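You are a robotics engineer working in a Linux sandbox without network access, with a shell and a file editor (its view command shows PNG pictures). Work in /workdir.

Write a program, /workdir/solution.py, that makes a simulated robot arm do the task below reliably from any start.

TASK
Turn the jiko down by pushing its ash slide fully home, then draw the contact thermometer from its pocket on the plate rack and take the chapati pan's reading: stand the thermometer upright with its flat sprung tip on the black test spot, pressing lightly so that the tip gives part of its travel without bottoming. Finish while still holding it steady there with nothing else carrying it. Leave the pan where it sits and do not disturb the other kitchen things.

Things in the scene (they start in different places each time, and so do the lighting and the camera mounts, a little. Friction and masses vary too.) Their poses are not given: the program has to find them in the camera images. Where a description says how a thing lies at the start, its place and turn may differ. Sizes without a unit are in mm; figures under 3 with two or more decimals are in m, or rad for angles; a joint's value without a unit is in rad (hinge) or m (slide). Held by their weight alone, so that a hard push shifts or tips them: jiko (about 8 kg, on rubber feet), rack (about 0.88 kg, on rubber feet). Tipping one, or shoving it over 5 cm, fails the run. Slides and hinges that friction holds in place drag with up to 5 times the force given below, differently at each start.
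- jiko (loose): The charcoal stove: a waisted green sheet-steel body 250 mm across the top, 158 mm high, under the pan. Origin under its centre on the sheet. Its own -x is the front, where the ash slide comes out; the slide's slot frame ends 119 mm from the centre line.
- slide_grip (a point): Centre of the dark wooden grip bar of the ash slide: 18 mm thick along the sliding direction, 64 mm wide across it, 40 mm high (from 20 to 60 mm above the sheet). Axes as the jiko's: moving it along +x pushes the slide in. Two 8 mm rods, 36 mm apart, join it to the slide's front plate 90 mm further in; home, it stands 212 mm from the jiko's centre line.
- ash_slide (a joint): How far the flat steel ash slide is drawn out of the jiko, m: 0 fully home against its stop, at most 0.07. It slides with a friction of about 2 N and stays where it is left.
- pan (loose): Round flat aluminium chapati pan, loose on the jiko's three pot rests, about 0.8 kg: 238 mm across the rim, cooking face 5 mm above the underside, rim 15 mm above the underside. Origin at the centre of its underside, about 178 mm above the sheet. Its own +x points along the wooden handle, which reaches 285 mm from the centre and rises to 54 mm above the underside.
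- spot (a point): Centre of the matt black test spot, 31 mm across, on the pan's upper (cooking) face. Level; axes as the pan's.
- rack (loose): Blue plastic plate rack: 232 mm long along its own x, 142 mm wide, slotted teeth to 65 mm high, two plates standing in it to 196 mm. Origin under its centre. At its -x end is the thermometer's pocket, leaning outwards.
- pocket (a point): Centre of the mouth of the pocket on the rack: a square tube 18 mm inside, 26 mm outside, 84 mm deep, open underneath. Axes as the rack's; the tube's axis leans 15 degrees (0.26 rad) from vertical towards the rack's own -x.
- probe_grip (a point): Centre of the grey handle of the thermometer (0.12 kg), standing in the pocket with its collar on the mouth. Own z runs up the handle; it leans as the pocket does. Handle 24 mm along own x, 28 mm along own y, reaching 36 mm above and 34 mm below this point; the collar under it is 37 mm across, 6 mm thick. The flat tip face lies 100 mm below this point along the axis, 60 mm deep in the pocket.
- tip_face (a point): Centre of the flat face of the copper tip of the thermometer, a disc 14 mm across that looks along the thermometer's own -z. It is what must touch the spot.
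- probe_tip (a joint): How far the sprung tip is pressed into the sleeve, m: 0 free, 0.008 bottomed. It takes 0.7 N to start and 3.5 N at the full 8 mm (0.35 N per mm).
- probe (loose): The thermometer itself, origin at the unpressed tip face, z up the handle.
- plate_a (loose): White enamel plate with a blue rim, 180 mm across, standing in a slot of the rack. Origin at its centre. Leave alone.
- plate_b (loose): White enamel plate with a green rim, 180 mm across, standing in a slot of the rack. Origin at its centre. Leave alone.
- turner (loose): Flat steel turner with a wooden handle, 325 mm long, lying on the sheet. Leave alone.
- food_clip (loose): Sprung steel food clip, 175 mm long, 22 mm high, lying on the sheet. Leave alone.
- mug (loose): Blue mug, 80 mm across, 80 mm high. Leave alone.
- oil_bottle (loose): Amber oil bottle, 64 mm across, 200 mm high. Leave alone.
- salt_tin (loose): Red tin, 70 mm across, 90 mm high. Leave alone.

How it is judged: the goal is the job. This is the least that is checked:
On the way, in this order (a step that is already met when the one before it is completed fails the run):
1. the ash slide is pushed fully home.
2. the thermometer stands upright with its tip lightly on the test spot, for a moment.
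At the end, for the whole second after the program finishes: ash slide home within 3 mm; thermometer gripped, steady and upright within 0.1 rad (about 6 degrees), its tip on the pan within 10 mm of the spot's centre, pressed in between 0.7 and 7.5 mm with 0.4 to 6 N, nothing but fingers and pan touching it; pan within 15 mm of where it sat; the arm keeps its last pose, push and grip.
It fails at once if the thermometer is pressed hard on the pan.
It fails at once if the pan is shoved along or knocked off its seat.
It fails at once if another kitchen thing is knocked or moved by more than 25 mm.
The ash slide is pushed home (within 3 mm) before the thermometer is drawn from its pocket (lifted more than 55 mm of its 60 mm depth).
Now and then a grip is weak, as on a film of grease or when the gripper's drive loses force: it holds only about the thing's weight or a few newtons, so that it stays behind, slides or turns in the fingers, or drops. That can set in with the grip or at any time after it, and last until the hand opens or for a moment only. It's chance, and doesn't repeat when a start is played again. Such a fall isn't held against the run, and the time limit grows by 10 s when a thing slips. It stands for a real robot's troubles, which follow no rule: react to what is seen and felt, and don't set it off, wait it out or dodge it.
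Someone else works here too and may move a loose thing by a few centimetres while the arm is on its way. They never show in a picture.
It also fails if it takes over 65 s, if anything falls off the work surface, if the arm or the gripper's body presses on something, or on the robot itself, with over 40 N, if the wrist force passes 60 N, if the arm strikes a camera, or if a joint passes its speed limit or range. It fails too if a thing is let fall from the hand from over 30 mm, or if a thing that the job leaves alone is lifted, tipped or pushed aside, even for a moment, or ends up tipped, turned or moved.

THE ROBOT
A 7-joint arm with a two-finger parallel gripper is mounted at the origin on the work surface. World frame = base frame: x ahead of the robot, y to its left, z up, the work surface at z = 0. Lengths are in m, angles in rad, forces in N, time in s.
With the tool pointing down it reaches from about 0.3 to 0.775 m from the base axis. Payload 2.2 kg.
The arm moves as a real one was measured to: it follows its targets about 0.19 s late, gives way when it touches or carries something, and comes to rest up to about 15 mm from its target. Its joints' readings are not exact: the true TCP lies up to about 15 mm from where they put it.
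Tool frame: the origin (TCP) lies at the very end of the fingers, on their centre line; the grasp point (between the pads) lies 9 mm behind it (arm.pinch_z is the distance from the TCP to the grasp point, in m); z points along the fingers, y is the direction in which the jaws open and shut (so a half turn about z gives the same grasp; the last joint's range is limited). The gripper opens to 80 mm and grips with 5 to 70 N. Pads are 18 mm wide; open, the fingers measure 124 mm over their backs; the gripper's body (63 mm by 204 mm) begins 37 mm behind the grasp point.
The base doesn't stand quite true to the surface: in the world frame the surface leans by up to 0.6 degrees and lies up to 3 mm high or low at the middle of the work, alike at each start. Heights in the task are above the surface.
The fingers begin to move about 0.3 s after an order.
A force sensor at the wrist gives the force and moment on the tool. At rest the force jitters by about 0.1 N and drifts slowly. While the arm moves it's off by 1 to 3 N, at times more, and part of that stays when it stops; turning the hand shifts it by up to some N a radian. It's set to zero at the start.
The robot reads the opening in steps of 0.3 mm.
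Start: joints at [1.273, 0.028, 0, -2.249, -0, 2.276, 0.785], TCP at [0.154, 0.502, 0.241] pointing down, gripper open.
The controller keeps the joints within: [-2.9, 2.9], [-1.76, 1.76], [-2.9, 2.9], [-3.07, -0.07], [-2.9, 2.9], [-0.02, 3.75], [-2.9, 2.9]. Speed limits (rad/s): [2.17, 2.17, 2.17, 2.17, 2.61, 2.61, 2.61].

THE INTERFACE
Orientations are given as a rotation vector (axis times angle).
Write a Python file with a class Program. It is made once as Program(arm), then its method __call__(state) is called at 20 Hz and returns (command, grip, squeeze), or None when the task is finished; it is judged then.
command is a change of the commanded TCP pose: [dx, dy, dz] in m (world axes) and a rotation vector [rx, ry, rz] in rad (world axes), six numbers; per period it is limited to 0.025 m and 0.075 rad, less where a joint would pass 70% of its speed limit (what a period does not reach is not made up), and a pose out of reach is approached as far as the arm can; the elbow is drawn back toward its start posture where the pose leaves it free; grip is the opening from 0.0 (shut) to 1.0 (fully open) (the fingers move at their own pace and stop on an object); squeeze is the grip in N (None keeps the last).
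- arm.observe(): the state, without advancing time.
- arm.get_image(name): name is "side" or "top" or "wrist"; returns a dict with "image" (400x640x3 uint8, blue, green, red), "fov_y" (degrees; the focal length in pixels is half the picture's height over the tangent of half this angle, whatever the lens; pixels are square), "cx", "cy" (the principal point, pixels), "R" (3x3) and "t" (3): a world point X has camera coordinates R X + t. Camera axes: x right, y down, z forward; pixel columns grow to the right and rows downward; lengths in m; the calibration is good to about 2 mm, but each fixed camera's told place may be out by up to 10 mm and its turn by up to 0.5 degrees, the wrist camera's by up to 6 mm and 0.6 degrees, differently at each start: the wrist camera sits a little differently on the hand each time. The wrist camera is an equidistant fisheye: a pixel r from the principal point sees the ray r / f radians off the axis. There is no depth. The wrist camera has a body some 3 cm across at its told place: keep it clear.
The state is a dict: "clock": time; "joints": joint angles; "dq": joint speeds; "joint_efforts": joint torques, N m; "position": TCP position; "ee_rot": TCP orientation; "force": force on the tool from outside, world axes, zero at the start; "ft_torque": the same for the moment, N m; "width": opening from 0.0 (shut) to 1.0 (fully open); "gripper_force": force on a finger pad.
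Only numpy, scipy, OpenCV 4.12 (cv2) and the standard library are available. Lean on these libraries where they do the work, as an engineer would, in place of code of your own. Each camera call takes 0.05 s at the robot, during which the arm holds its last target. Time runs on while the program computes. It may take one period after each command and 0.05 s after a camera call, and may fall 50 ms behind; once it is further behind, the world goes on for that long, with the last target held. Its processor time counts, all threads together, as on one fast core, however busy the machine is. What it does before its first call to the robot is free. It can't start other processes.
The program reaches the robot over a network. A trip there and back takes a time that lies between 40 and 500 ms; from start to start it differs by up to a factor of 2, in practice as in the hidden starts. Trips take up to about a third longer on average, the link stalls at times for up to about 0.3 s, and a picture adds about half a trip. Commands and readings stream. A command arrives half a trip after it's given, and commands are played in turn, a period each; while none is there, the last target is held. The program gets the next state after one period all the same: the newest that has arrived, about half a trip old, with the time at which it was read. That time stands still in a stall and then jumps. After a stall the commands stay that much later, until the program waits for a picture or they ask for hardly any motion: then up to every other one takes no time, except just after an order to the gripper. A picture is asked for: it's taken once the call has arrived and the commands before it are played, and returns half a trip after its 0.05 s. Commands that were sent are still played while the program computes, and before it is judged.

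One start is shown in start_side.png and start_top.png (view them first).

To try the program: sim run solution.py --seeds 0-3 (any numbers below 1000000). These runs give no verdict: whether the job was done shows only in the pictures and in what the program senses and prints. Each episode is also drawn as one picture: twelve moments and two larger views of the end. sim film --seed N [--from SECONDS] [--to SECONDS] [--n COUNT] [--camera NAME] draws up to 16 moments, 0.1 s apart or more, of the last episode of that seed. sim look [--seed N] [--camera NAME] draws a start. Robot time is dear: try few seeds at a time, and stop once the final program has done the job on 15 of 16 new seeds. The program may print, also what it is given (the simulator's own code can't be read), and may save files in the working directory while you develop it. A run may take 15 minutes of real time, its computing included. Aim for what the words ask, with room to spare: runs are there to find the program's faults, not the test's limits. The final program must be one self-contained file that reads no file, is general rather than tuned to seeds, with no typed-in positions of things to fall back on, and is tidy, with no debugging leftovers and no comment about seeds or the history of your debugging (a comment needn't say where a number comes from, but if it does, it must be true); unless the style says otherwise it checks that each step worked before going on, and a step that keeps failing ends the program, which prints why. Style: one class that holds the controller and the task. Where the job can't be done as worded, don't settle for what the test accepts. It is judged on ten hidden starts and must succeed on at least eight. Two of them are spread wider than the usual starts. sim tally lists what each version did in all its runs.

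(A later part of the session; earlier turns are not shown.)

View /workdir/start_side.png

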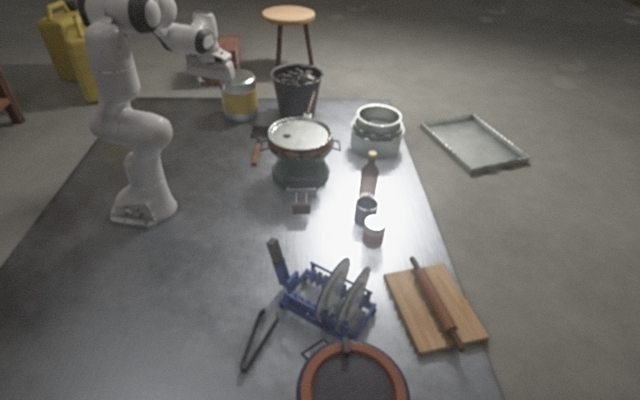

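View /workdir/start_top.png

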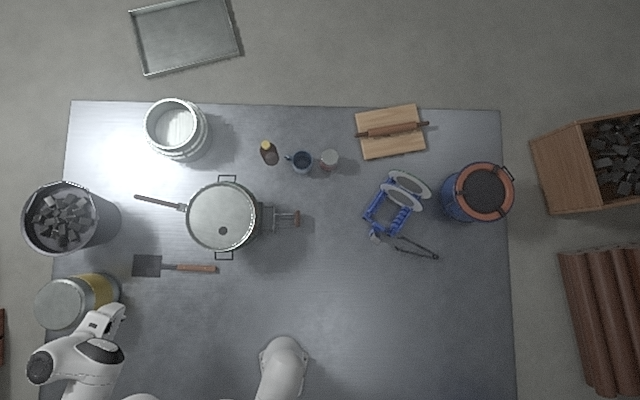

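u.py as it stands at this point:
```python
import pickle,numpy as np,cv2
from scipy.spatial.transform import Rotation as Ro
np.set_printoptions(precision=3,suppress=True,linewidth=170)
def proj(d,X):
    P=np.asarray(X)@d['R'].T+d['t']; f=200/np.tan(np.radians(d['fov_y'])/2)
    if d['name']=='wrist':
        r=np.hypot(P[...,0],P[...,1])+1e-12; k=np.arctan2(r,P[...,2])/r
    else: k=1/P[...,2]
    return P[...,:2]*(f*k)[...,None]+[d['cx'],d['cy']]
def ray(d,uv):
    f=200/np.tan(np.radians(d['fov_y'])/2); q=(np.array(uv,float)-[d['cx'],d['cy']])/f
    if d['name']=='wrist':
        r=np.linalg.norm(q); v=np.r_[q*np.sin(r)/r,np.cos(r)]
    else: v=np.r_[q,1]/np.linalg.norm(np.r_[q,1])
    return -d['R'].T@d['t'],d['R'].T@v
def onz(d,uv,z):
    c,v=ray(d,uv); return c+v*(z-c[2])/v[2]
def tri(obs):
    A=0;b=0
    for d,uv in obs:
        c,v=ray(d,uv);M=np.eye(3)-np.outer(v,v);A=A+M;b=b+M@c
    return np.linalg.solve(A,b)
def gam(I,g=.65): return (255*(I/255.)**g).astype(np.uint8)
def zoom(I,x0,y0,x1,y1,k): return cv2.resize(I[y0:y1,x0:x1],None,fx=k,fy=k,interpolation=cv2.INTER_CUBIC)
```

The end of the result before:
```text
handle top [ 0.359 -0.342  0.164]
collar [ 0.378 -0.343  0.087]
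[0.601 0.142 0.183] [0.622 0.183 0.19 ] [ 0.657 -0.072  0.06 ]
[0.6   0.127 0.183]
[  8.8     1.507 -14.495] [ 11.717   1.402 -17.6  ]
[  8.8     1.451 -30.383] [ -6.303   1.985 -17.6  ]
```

```bash
cd /workdir; cat > ex2.py <<'E'
exec(open('ex.py').read().split("    def task")[0].replace('d/ex.pkl','d/ex2.pkl'))
def task(s):
    s.grip=0
    yield from s.move([.3,.4,.36],down(.7),1.2)
    yield from s.move([.58,.14,.30],down(0),1.5); yield from s.wait(.7); s.snap('wrist')
    yield from s.move([.66,-.07,.27],down(-.3,.3),1.3); yield from s.wait(.7); s.snap('wrist')
    s.grip=1
    yield from s.move([.47,-.35,.31],down(0,.26),1.5); yield from s.wait(.7); s.snap('wrist')
    yield from s.move([.42,-.25,.22],Ro.from_euler('x',-.6)*down(0,.26),1.3); yield from s.wait(.7); s.snap('wrist')
    yield from s.move([.42,-.35,.28],down(0,.26),1.)
    yield from s.move([.42,-.45,.22],Ro.from_euler('x',.5)*down(0,.26),1.); yield from s.wait(.7); s.snap('wrist')
    yield from s.move([.36,-.35,.27],down(0,.26),1.); yield from s.wait(.7); s.snap('wrist')
    yield from s.move([.353,-.35,.19],down(0,.26),1.); yield from s.wait(.7); s.snap('wrist','side')
Program.task=task
E
sim run ex2.py --seeds 0; python3 -c "
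from u import *
log,im=pickle.load(open('d/ex2.pkl','rb'))
I=[gam(d['image']) for d in im]
cv2.imwrite('m.png',cv2.resize(np.vstack([np.hstack(I[k:k+2]) for k in (0,2,4,6)]),None,fx=1.25,fy=1.25,interpolation=cv2.INTER_CUBIC))"
```

View /workdir/m.png

```text
seed 0: ran (18.42 s)
  peaks (forces smoothed over 0.04 s; joint_speed as a share of its limit): {'wrist_N': 1.41, 'joint_speed': 0.69}
seed 0 drawn, picture: /workdir/pics/film_3_0.png
1 run
```

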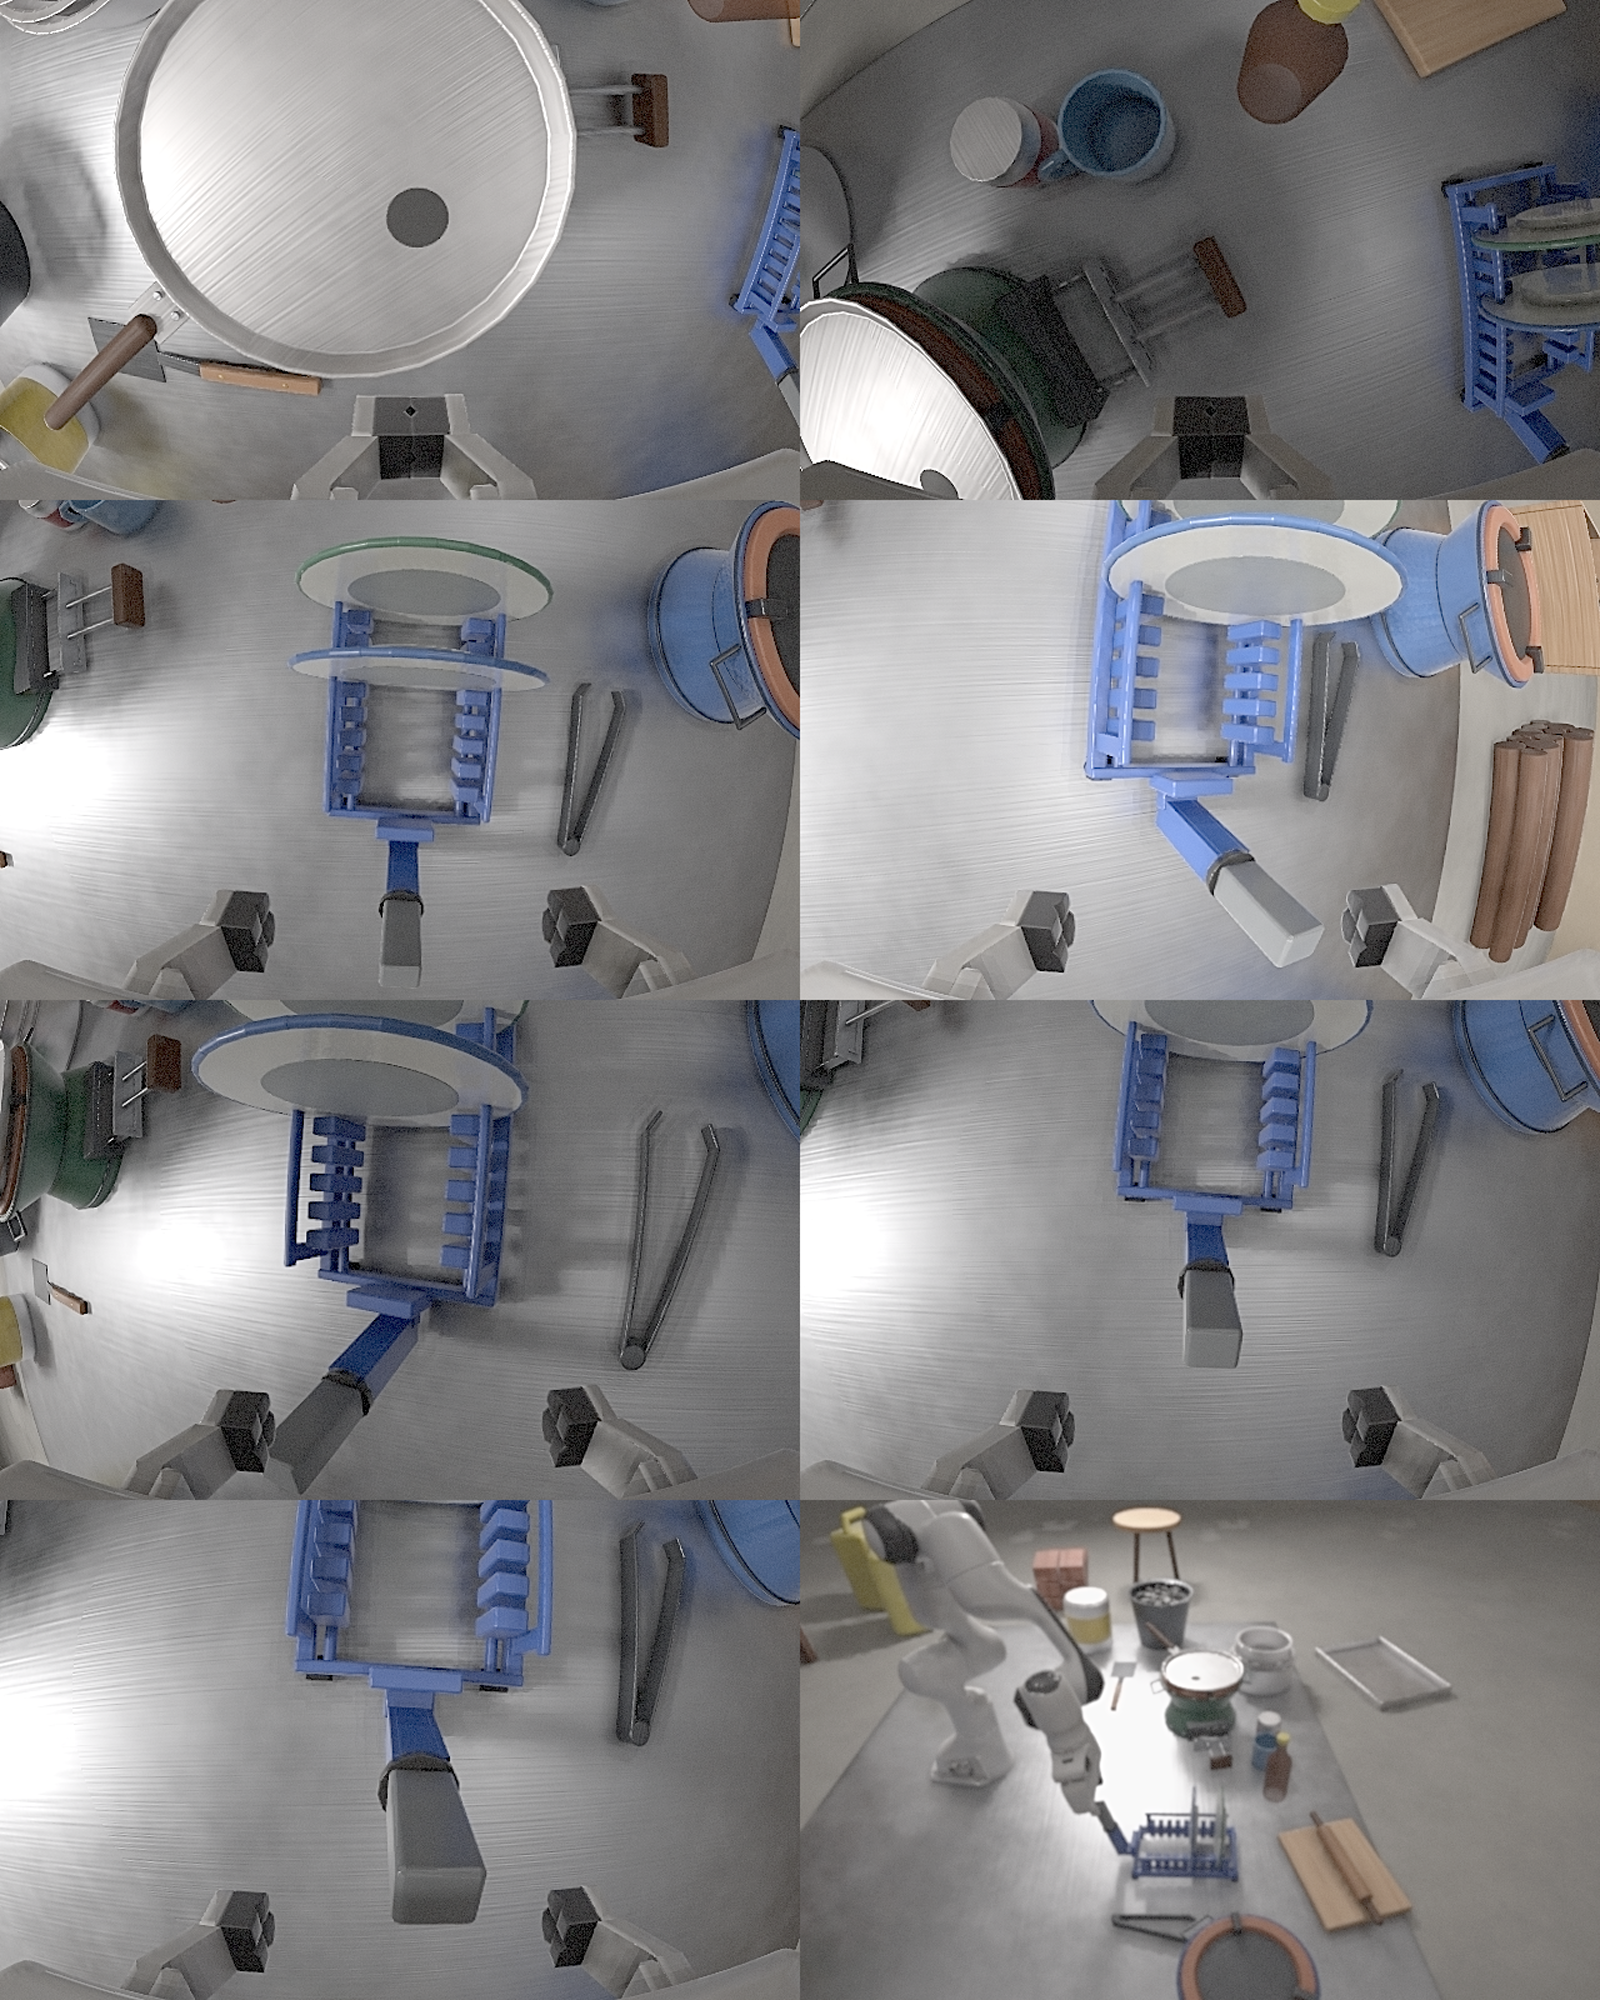

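```bash
cd /workdir; cat > t1.py <<'E'
from u import *
log,im=pickle.load(open('d/ex2.pkl','rb'))
off={2:(0,500),3:(800,500),4:(0,1000),5:(800,1000),6:(0,1500)}
P={'brFL':{3:(1163,783),4:(349,1292),6:(370,1679)},'brFR':{3:(1231,782),4:(413,1303),6:(461,1681)},
'brNL':{3:(1165,794),4:(347,1303),6:(371,1689)},'brNR':{3:(1233,793),4:(411,1315),6:(461,1691)},
'railL':{3:(1125,766),4:(290,1265),6:(293,1645)},'railR':{3:(1291,760),4:(475,1292),6:(545,1653)},
'frL':{3:(1092,778),4:(319,1278),6:(297,1671)},'frR':{3:(1254,772),4:(492,1304),6:(522,1685)},
'railLfar':{3:(1135,598),4:(300,1112),5:(1132,1023)},'railRfar':{3:(1296,622),4:(487,1106),5:(1310,1043)},
'topFL':{3:(1283,938),5:(1185,1329),6:(394,1868)},'topFR':{3:(1322,922),5:(1241,1329),6:(485,1868)},
'topNL':{3:(1283,967),5:(1184,1366),6:(393,1922)},'topNR':{3:(1316,951),5:(1237,1366),6:(476,1922)}}
X={k:tri([(im[i],(np.array(u)-off[i]+.5)/1.25-.5) for i,u in v.items()]) for k,v in P.items()}
a=X['railLfar']-X['railL']+X['railRfar']-X['railR'];yaw=np.arctan2(a[1],a[0]);print(yaw)
R=Ro.from_euler('z',yaw).as_matrix();o=(X['frL']+X['frR'])/2+R@[.116,0,0];o[2]=0;print(o)
for k,v in X.items():print(k,R.T@(v-o)*1e3,[np.round(proj(im[i],v)-((np.array(u)-off[i]+.5)/1.25-.5),1) for i,u in P[k].items()])
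cv2.imwrite('m.png',np.vstack([zoom(gam(im[3]['image']),200,0,440,390,4)[:,:],]) )
cv2.imwrite('m.png',np.hstack([zoom(gam(im[3]['image']),200,0,440,390,4),zoom(gam(im[4]['image'],.5),190,0,430,390,4)]))
E
python3 t1.py
```

View /workdir/m.png

```text
-0.06454248202338206
[ 0.535 -0.365  0.   ]
brFL [-118.044   26.729   55.718] [array([0.5, 5.5]), array([-0.2, -6.3]), array([1. , 1.1])]
brFR [-116.297  -24.211   64.495] [array([-0.6,  3.9]), array([-1.2, -6.2]), array([3.2, 1.9])]
brNL [-124.636   26.101   59.326] [array([1.1, 4.9]), array([-0.2, -7. ]), array([0.6, 2.6])]
brNR [-123.031  -24.229   68.037] [array([-0.5,  2.9]), array([-1.8, -6.7]), array([3.8, 3.8])]
railL [-102.128   65.67    75.57 ] [array([-1.3,  5.5]), array([-1.4, -4.6]), array([ 3.9, -0.1])]
railR [-98.148 -66.671  81.681] [array([-1.1,  4.1]), array([-2.1, -8.4]), array([4.7, 2.9])]
frL [-116.961   70.473   30.66 ] [array([0.5, 4.4]), array([-1.6, -7.1]), array([2.5, 4.1])]
frR [-115.039  -70.473   36.139] [array([0.1, 4. ]), array([-1.1, -7.9]), array([2.2, 2.7])]
railLfar [ 5.74  64.942 74.1  ] [array([ 0.3, -0.5]), array([-2.3, -4.8]), array([1.1, 5.3])]
railRfar [  7.762 -65.944  78.21 ] [array([-0.9,  4.9]), array([-1.7, -8.7]), array([0.8, 1.6])]
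topFL [-176.107   17.301  175.938] [array([-0.7,  1.6]), array([-0.9, -2.9]), array([3.3, 2.1])]
topFR [-174.036   -9.97   178.191] [array([-1. ,  2.6]), array([-0.2, -2.8]), array([3.1, 0.1])]
topNL [-193.848   16.611  178.721] [array([-0.9,  1.8]), array([-0.8, -3.6]), array([3.6, 2.9])]
topNR [-193.449   -9.862  178.06 ] [array([-1. ,  2.4]), array([-0.5, -2.8]), array([3.4, 0.5])]
```

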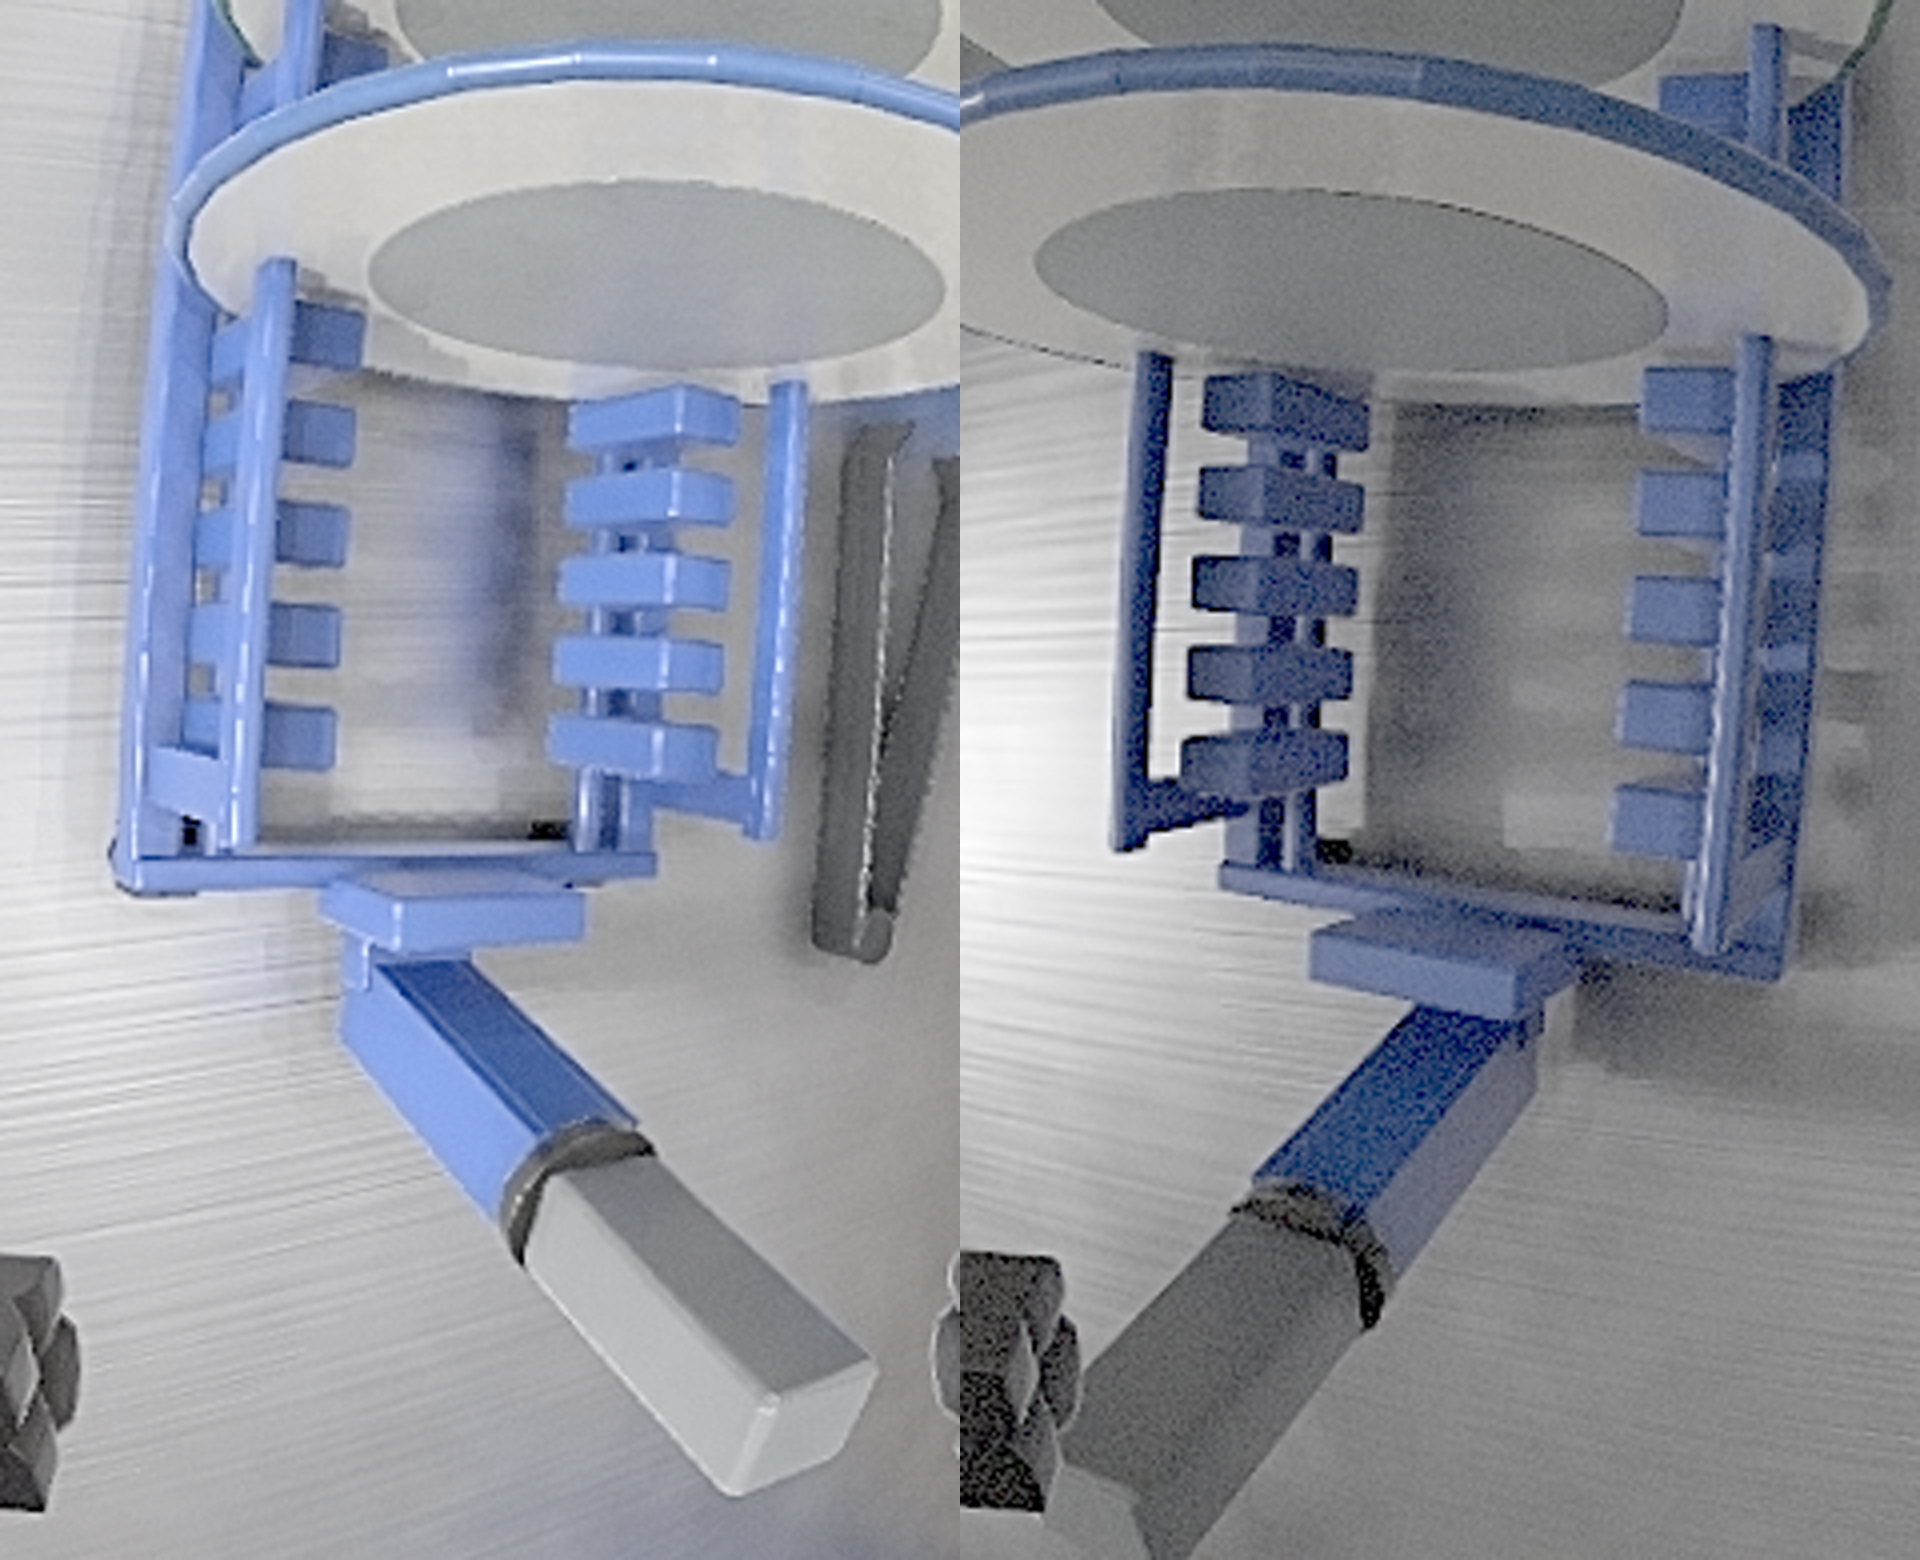

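```bash
cd /workdir; cat > t2.py <<'E'
from u import *
from scipy.optimize import least_squares
from scipy.ndimage import map_coordinates
import itertools
log,im=pickle.load(open('d/ex2.pkl','rb'))
def box(x,y,z): return np.array(list(itertools.product(x,y,z)),float)
def rod(x,y,z,r): return np.array([[a,y+r*np.cos(t),z+r*np.sin(t)] for a in x for t in np.arange(8)*np.pi/4])
L=Ro.from_euler('y',-.2618).as_matrix()
P0=dict(fz0=5,fz1=19,fy=63,fx=108,ry=66,rz=65,rr=3.5,rx=100,bx0=125,bx1=115,by=26,bz=50,mx=164,mz=92,t0=-84,tp=22,tt=6,ty0=36,ty1=56,tz0=20,tz1=55,qy=48,qz=15,qr=3)
def model(p):
    B=[box([-116,-p['fx']],[-71,71],[p['fz0'],p['fz1']]),box([-p['bx0'],-p['bx1']],[-p['by'],p['by']],[p['fz0'],p['bz']])]
    m=np.array([-p['mx'],0,p['mz']])
    B.append(box([-13,13],[-13,13],[-84,0])@L.T+m)
    for s in(-1,1):
        B.append(box([-116,20],[s*p['fy'],s*71],[p['fz0'],p['fz1']]))
        B.append(rod([-p['rx'],20],s*p['ry'],p['rz'],p['rr']))
        B.append(rod([-110,20],s*p['qy'],p['qz'],p['qr']))
        for k in range(5): B.append(box(p['t0']+k*p['tp']+np.array([-1,1])*p['tt'],[s*p['ty0'],s*p['ty1']],[p['tz0'],p['tz1']]))
    a=np.arange(16)*np.pi/8
    O=[np.array([[18.5*np.cos(t),18.5*np.sin(t),z] for z in(0,6) for t in a])@L.T+m,box([-12,12],[-14,14],[6,76])@L.T+m]
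    return [b/1e3 for b in B+O]
def W(x,V): return Ro.from_rotvec(x[3:]).apply(V)+x[:3]
def samples(d,parts,x):
    H=[];S=[];n0=0
    for k,V in enumerate(parts):
        P=W(x,V)@d['R'].T+d['t'];g=(P[:,:2]/P[:,2:]).astype('f4')
        h=cv2.convexHull(g,returnPoints=False)[:,0];H.append(g[h]);uv=proj(d,W(x,V))
        for i,j in zip(h,np.roll(h,-1)):
            n=int(np.linalg.norm(uv[i]-uv[j])/3)
            S+=[(k,i+n0,j+n0,(t+.5)/n) for t in range(n)]
        n0+=len(V)
    S=np.array(S);k,i,j=S[:,:3].astype(int).T;t=S[:,3:];A=W(x,np.vstack(parts))
    X=A[i]*(1-t)+A[j]*t;uv=proj(d,X);e=proj(d,X+(A[j]-A[i])*1e-3)-uv;e/=np.linalg.norm(e,axis=1)[:,None];n=np.c_[e[:,1],-e[:,0]]
    P=X@d['R'].T+d['t'];g=P[:,:2]/P[:,2:]+n*2/377
    ok=(uv>6).all(1)&(uv<[634,394]).all(1)&(np.vstack(parts)[i,0]*(1-t[:,0])+np.vstack(parts)[j,0]*t[:,0]<.008)
    for m,h in enumerate(H):
        ok&=np.array([(k[q]==m) or (k[q]>=len(parts)-2 and m<k[q]) or cv2.pointPolygonTest(h,tuple(map(float,g[q])),False)<0 for q in range(len(k))])
    return k[ok],i[ok],j[ok],t[ok],uv[ok],n[ok]
def feats(I):
    I=cv2.GaussianBlur(I.astype('f4'),(0,0),.8);b,g,r=cv2.split(I)
    return np.clip((b-r)/(b+r+10),0,.3)*8,np.log(I.mean(2)+8)*3
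V=[2,3,4,5,6];X=np.array([[.535,-.365,.012,0,0,-.0645]]*5);p=dict(P0);keys=list(P0)
F=[feats(im[v]['image']) for v in V]
for it,rng in enumerate([10,10,8,6,5,4,3,3,3,3]):
    parts=model(p);O=[]
    for v,x,(fb,fl) in zip(V,X,F):
        k,i,j,t,uv,n=samples(im[v],parts,x);s=np.arange(-rng,rng+.1,.5)
        Q=uv[:,None]+n[:,None]*s[:,None]
        gr=lambda f:map_coordinates(f,(Q-n[:,None]*.75)[...,::-1].transpose(2,0,1),order=1)-map_coordinates(f,(Q+n[:,None]*.75)[...,::-1].transpose(2,0,1),order=1)
        G=np.where((k>=len(parts)-2)[:,None],abs(gr(fl)),gr(fb));b=(G*np.exp(-.5*(s/rng)**2)).argmax(1);ok=G[np.arange(len(b)),b]>.25
        O.append((i[ok],j[ok],t[ok],(uv+n*s[b][:,None])[ok],n[ok]))
    def res(z):
        q=dict(zip(keys,z[30:])) if it>2 else p;A=np.vstack(model(q));r=[]
        for v,x,(i,j,t,uv,n) in zip(V,z[:30].reshape(5,6),O): r+=[((proj(im[v],W(x,A[i]*(1-t)+A[j]*t))-uv)*n).sum(1),x[3:5]/.01]
        return np.concatenate(r+[(z[30:]-list(P0.values()))/5])
    o=least_squares(res,np.r_[X.ravel(),list(p.values())],loss='cauchy',f_scale=max(.7,rng/4),x_scale='jac',max_nfev=15);X=o.x[:30].reshape(5,6)
    if it>2:p=dict(zip(keys,o.x[30:]))
    print(np.median(abs(o.fun)))
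print({k:round(float(v),1) for k,v in p.items()});print(X)
out=[]
for v,x in zip(V,X):
    print(W(x,np.array([-p['mx'],0,p['mz']])/1e3))
    I=zoom(gam(im[v]['image']),200,0,460,400,2.5) if 0 else zoom(gam(im[v]['image']),210,0,450,400,3)
    for u in samples(im[v],model(p),x)[4]: cv2.circle(I,tuple(np.int32((u+.5-[210,0])*3)),1,(0,255,255),-1)
    out.append(I)
cv2.imwrite('m.png',np.hstack([out[1],out[3],out[4]]))
E
python3 t2.py
```

View /workdir/m.png

```text
1.3156894929114515
1.2764836367461532
1.1245171814896733
0.747763076791307
0.6740101808530354
0.5721113483571609
0.5166033785557269
0.5206976092593968
0.5070456906672689
0.5041631507294204
{'fz0': 5.0, 'fz1': 19.9, 'fy': 61.6, 'fx': 109.1, 'ry': 66.0, 'rz': 64.8, 'rr': 4.1, 'rx': 98.8, 'bx0': 124.1, 'bx1': 113.9, 'by': 25.0, 'bz': 51.9, 'mx': 168.2, 'mz': 89.0, 't0': -79.3, 'tp': 20.5, 'tt': 6.1, 'ty0': 43.4, 'ty1': 60.1, 'tz0': 6.2, 'tz1': 55.1, 'qy': 51.1, 'qz': 15.6, 'qr': 4.4}
[[ 0.528 -0.371  0.008 -0.021 -0.005 -0.074]
 [ 0.538 -0.364  0.015  0.002 -0.007 -0.06 ]
 [ 0.525 -0.365  0.006 -0.025  0.012 -0.073]
 [ 0.534 -0.367  0.01  -0.016 -0.008 -0.068]
 [ 0.537 -0.364  0.013 -0.012 -0.016 -0.064]]
[ 0.36  -0.357  0.096]
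[ 0.369 -0.354  0.103]
[ 0.358 -0.351  0.097]
[ 0.365 -0.354  0.097]
[ 0.368 -0.352  0.099]
```

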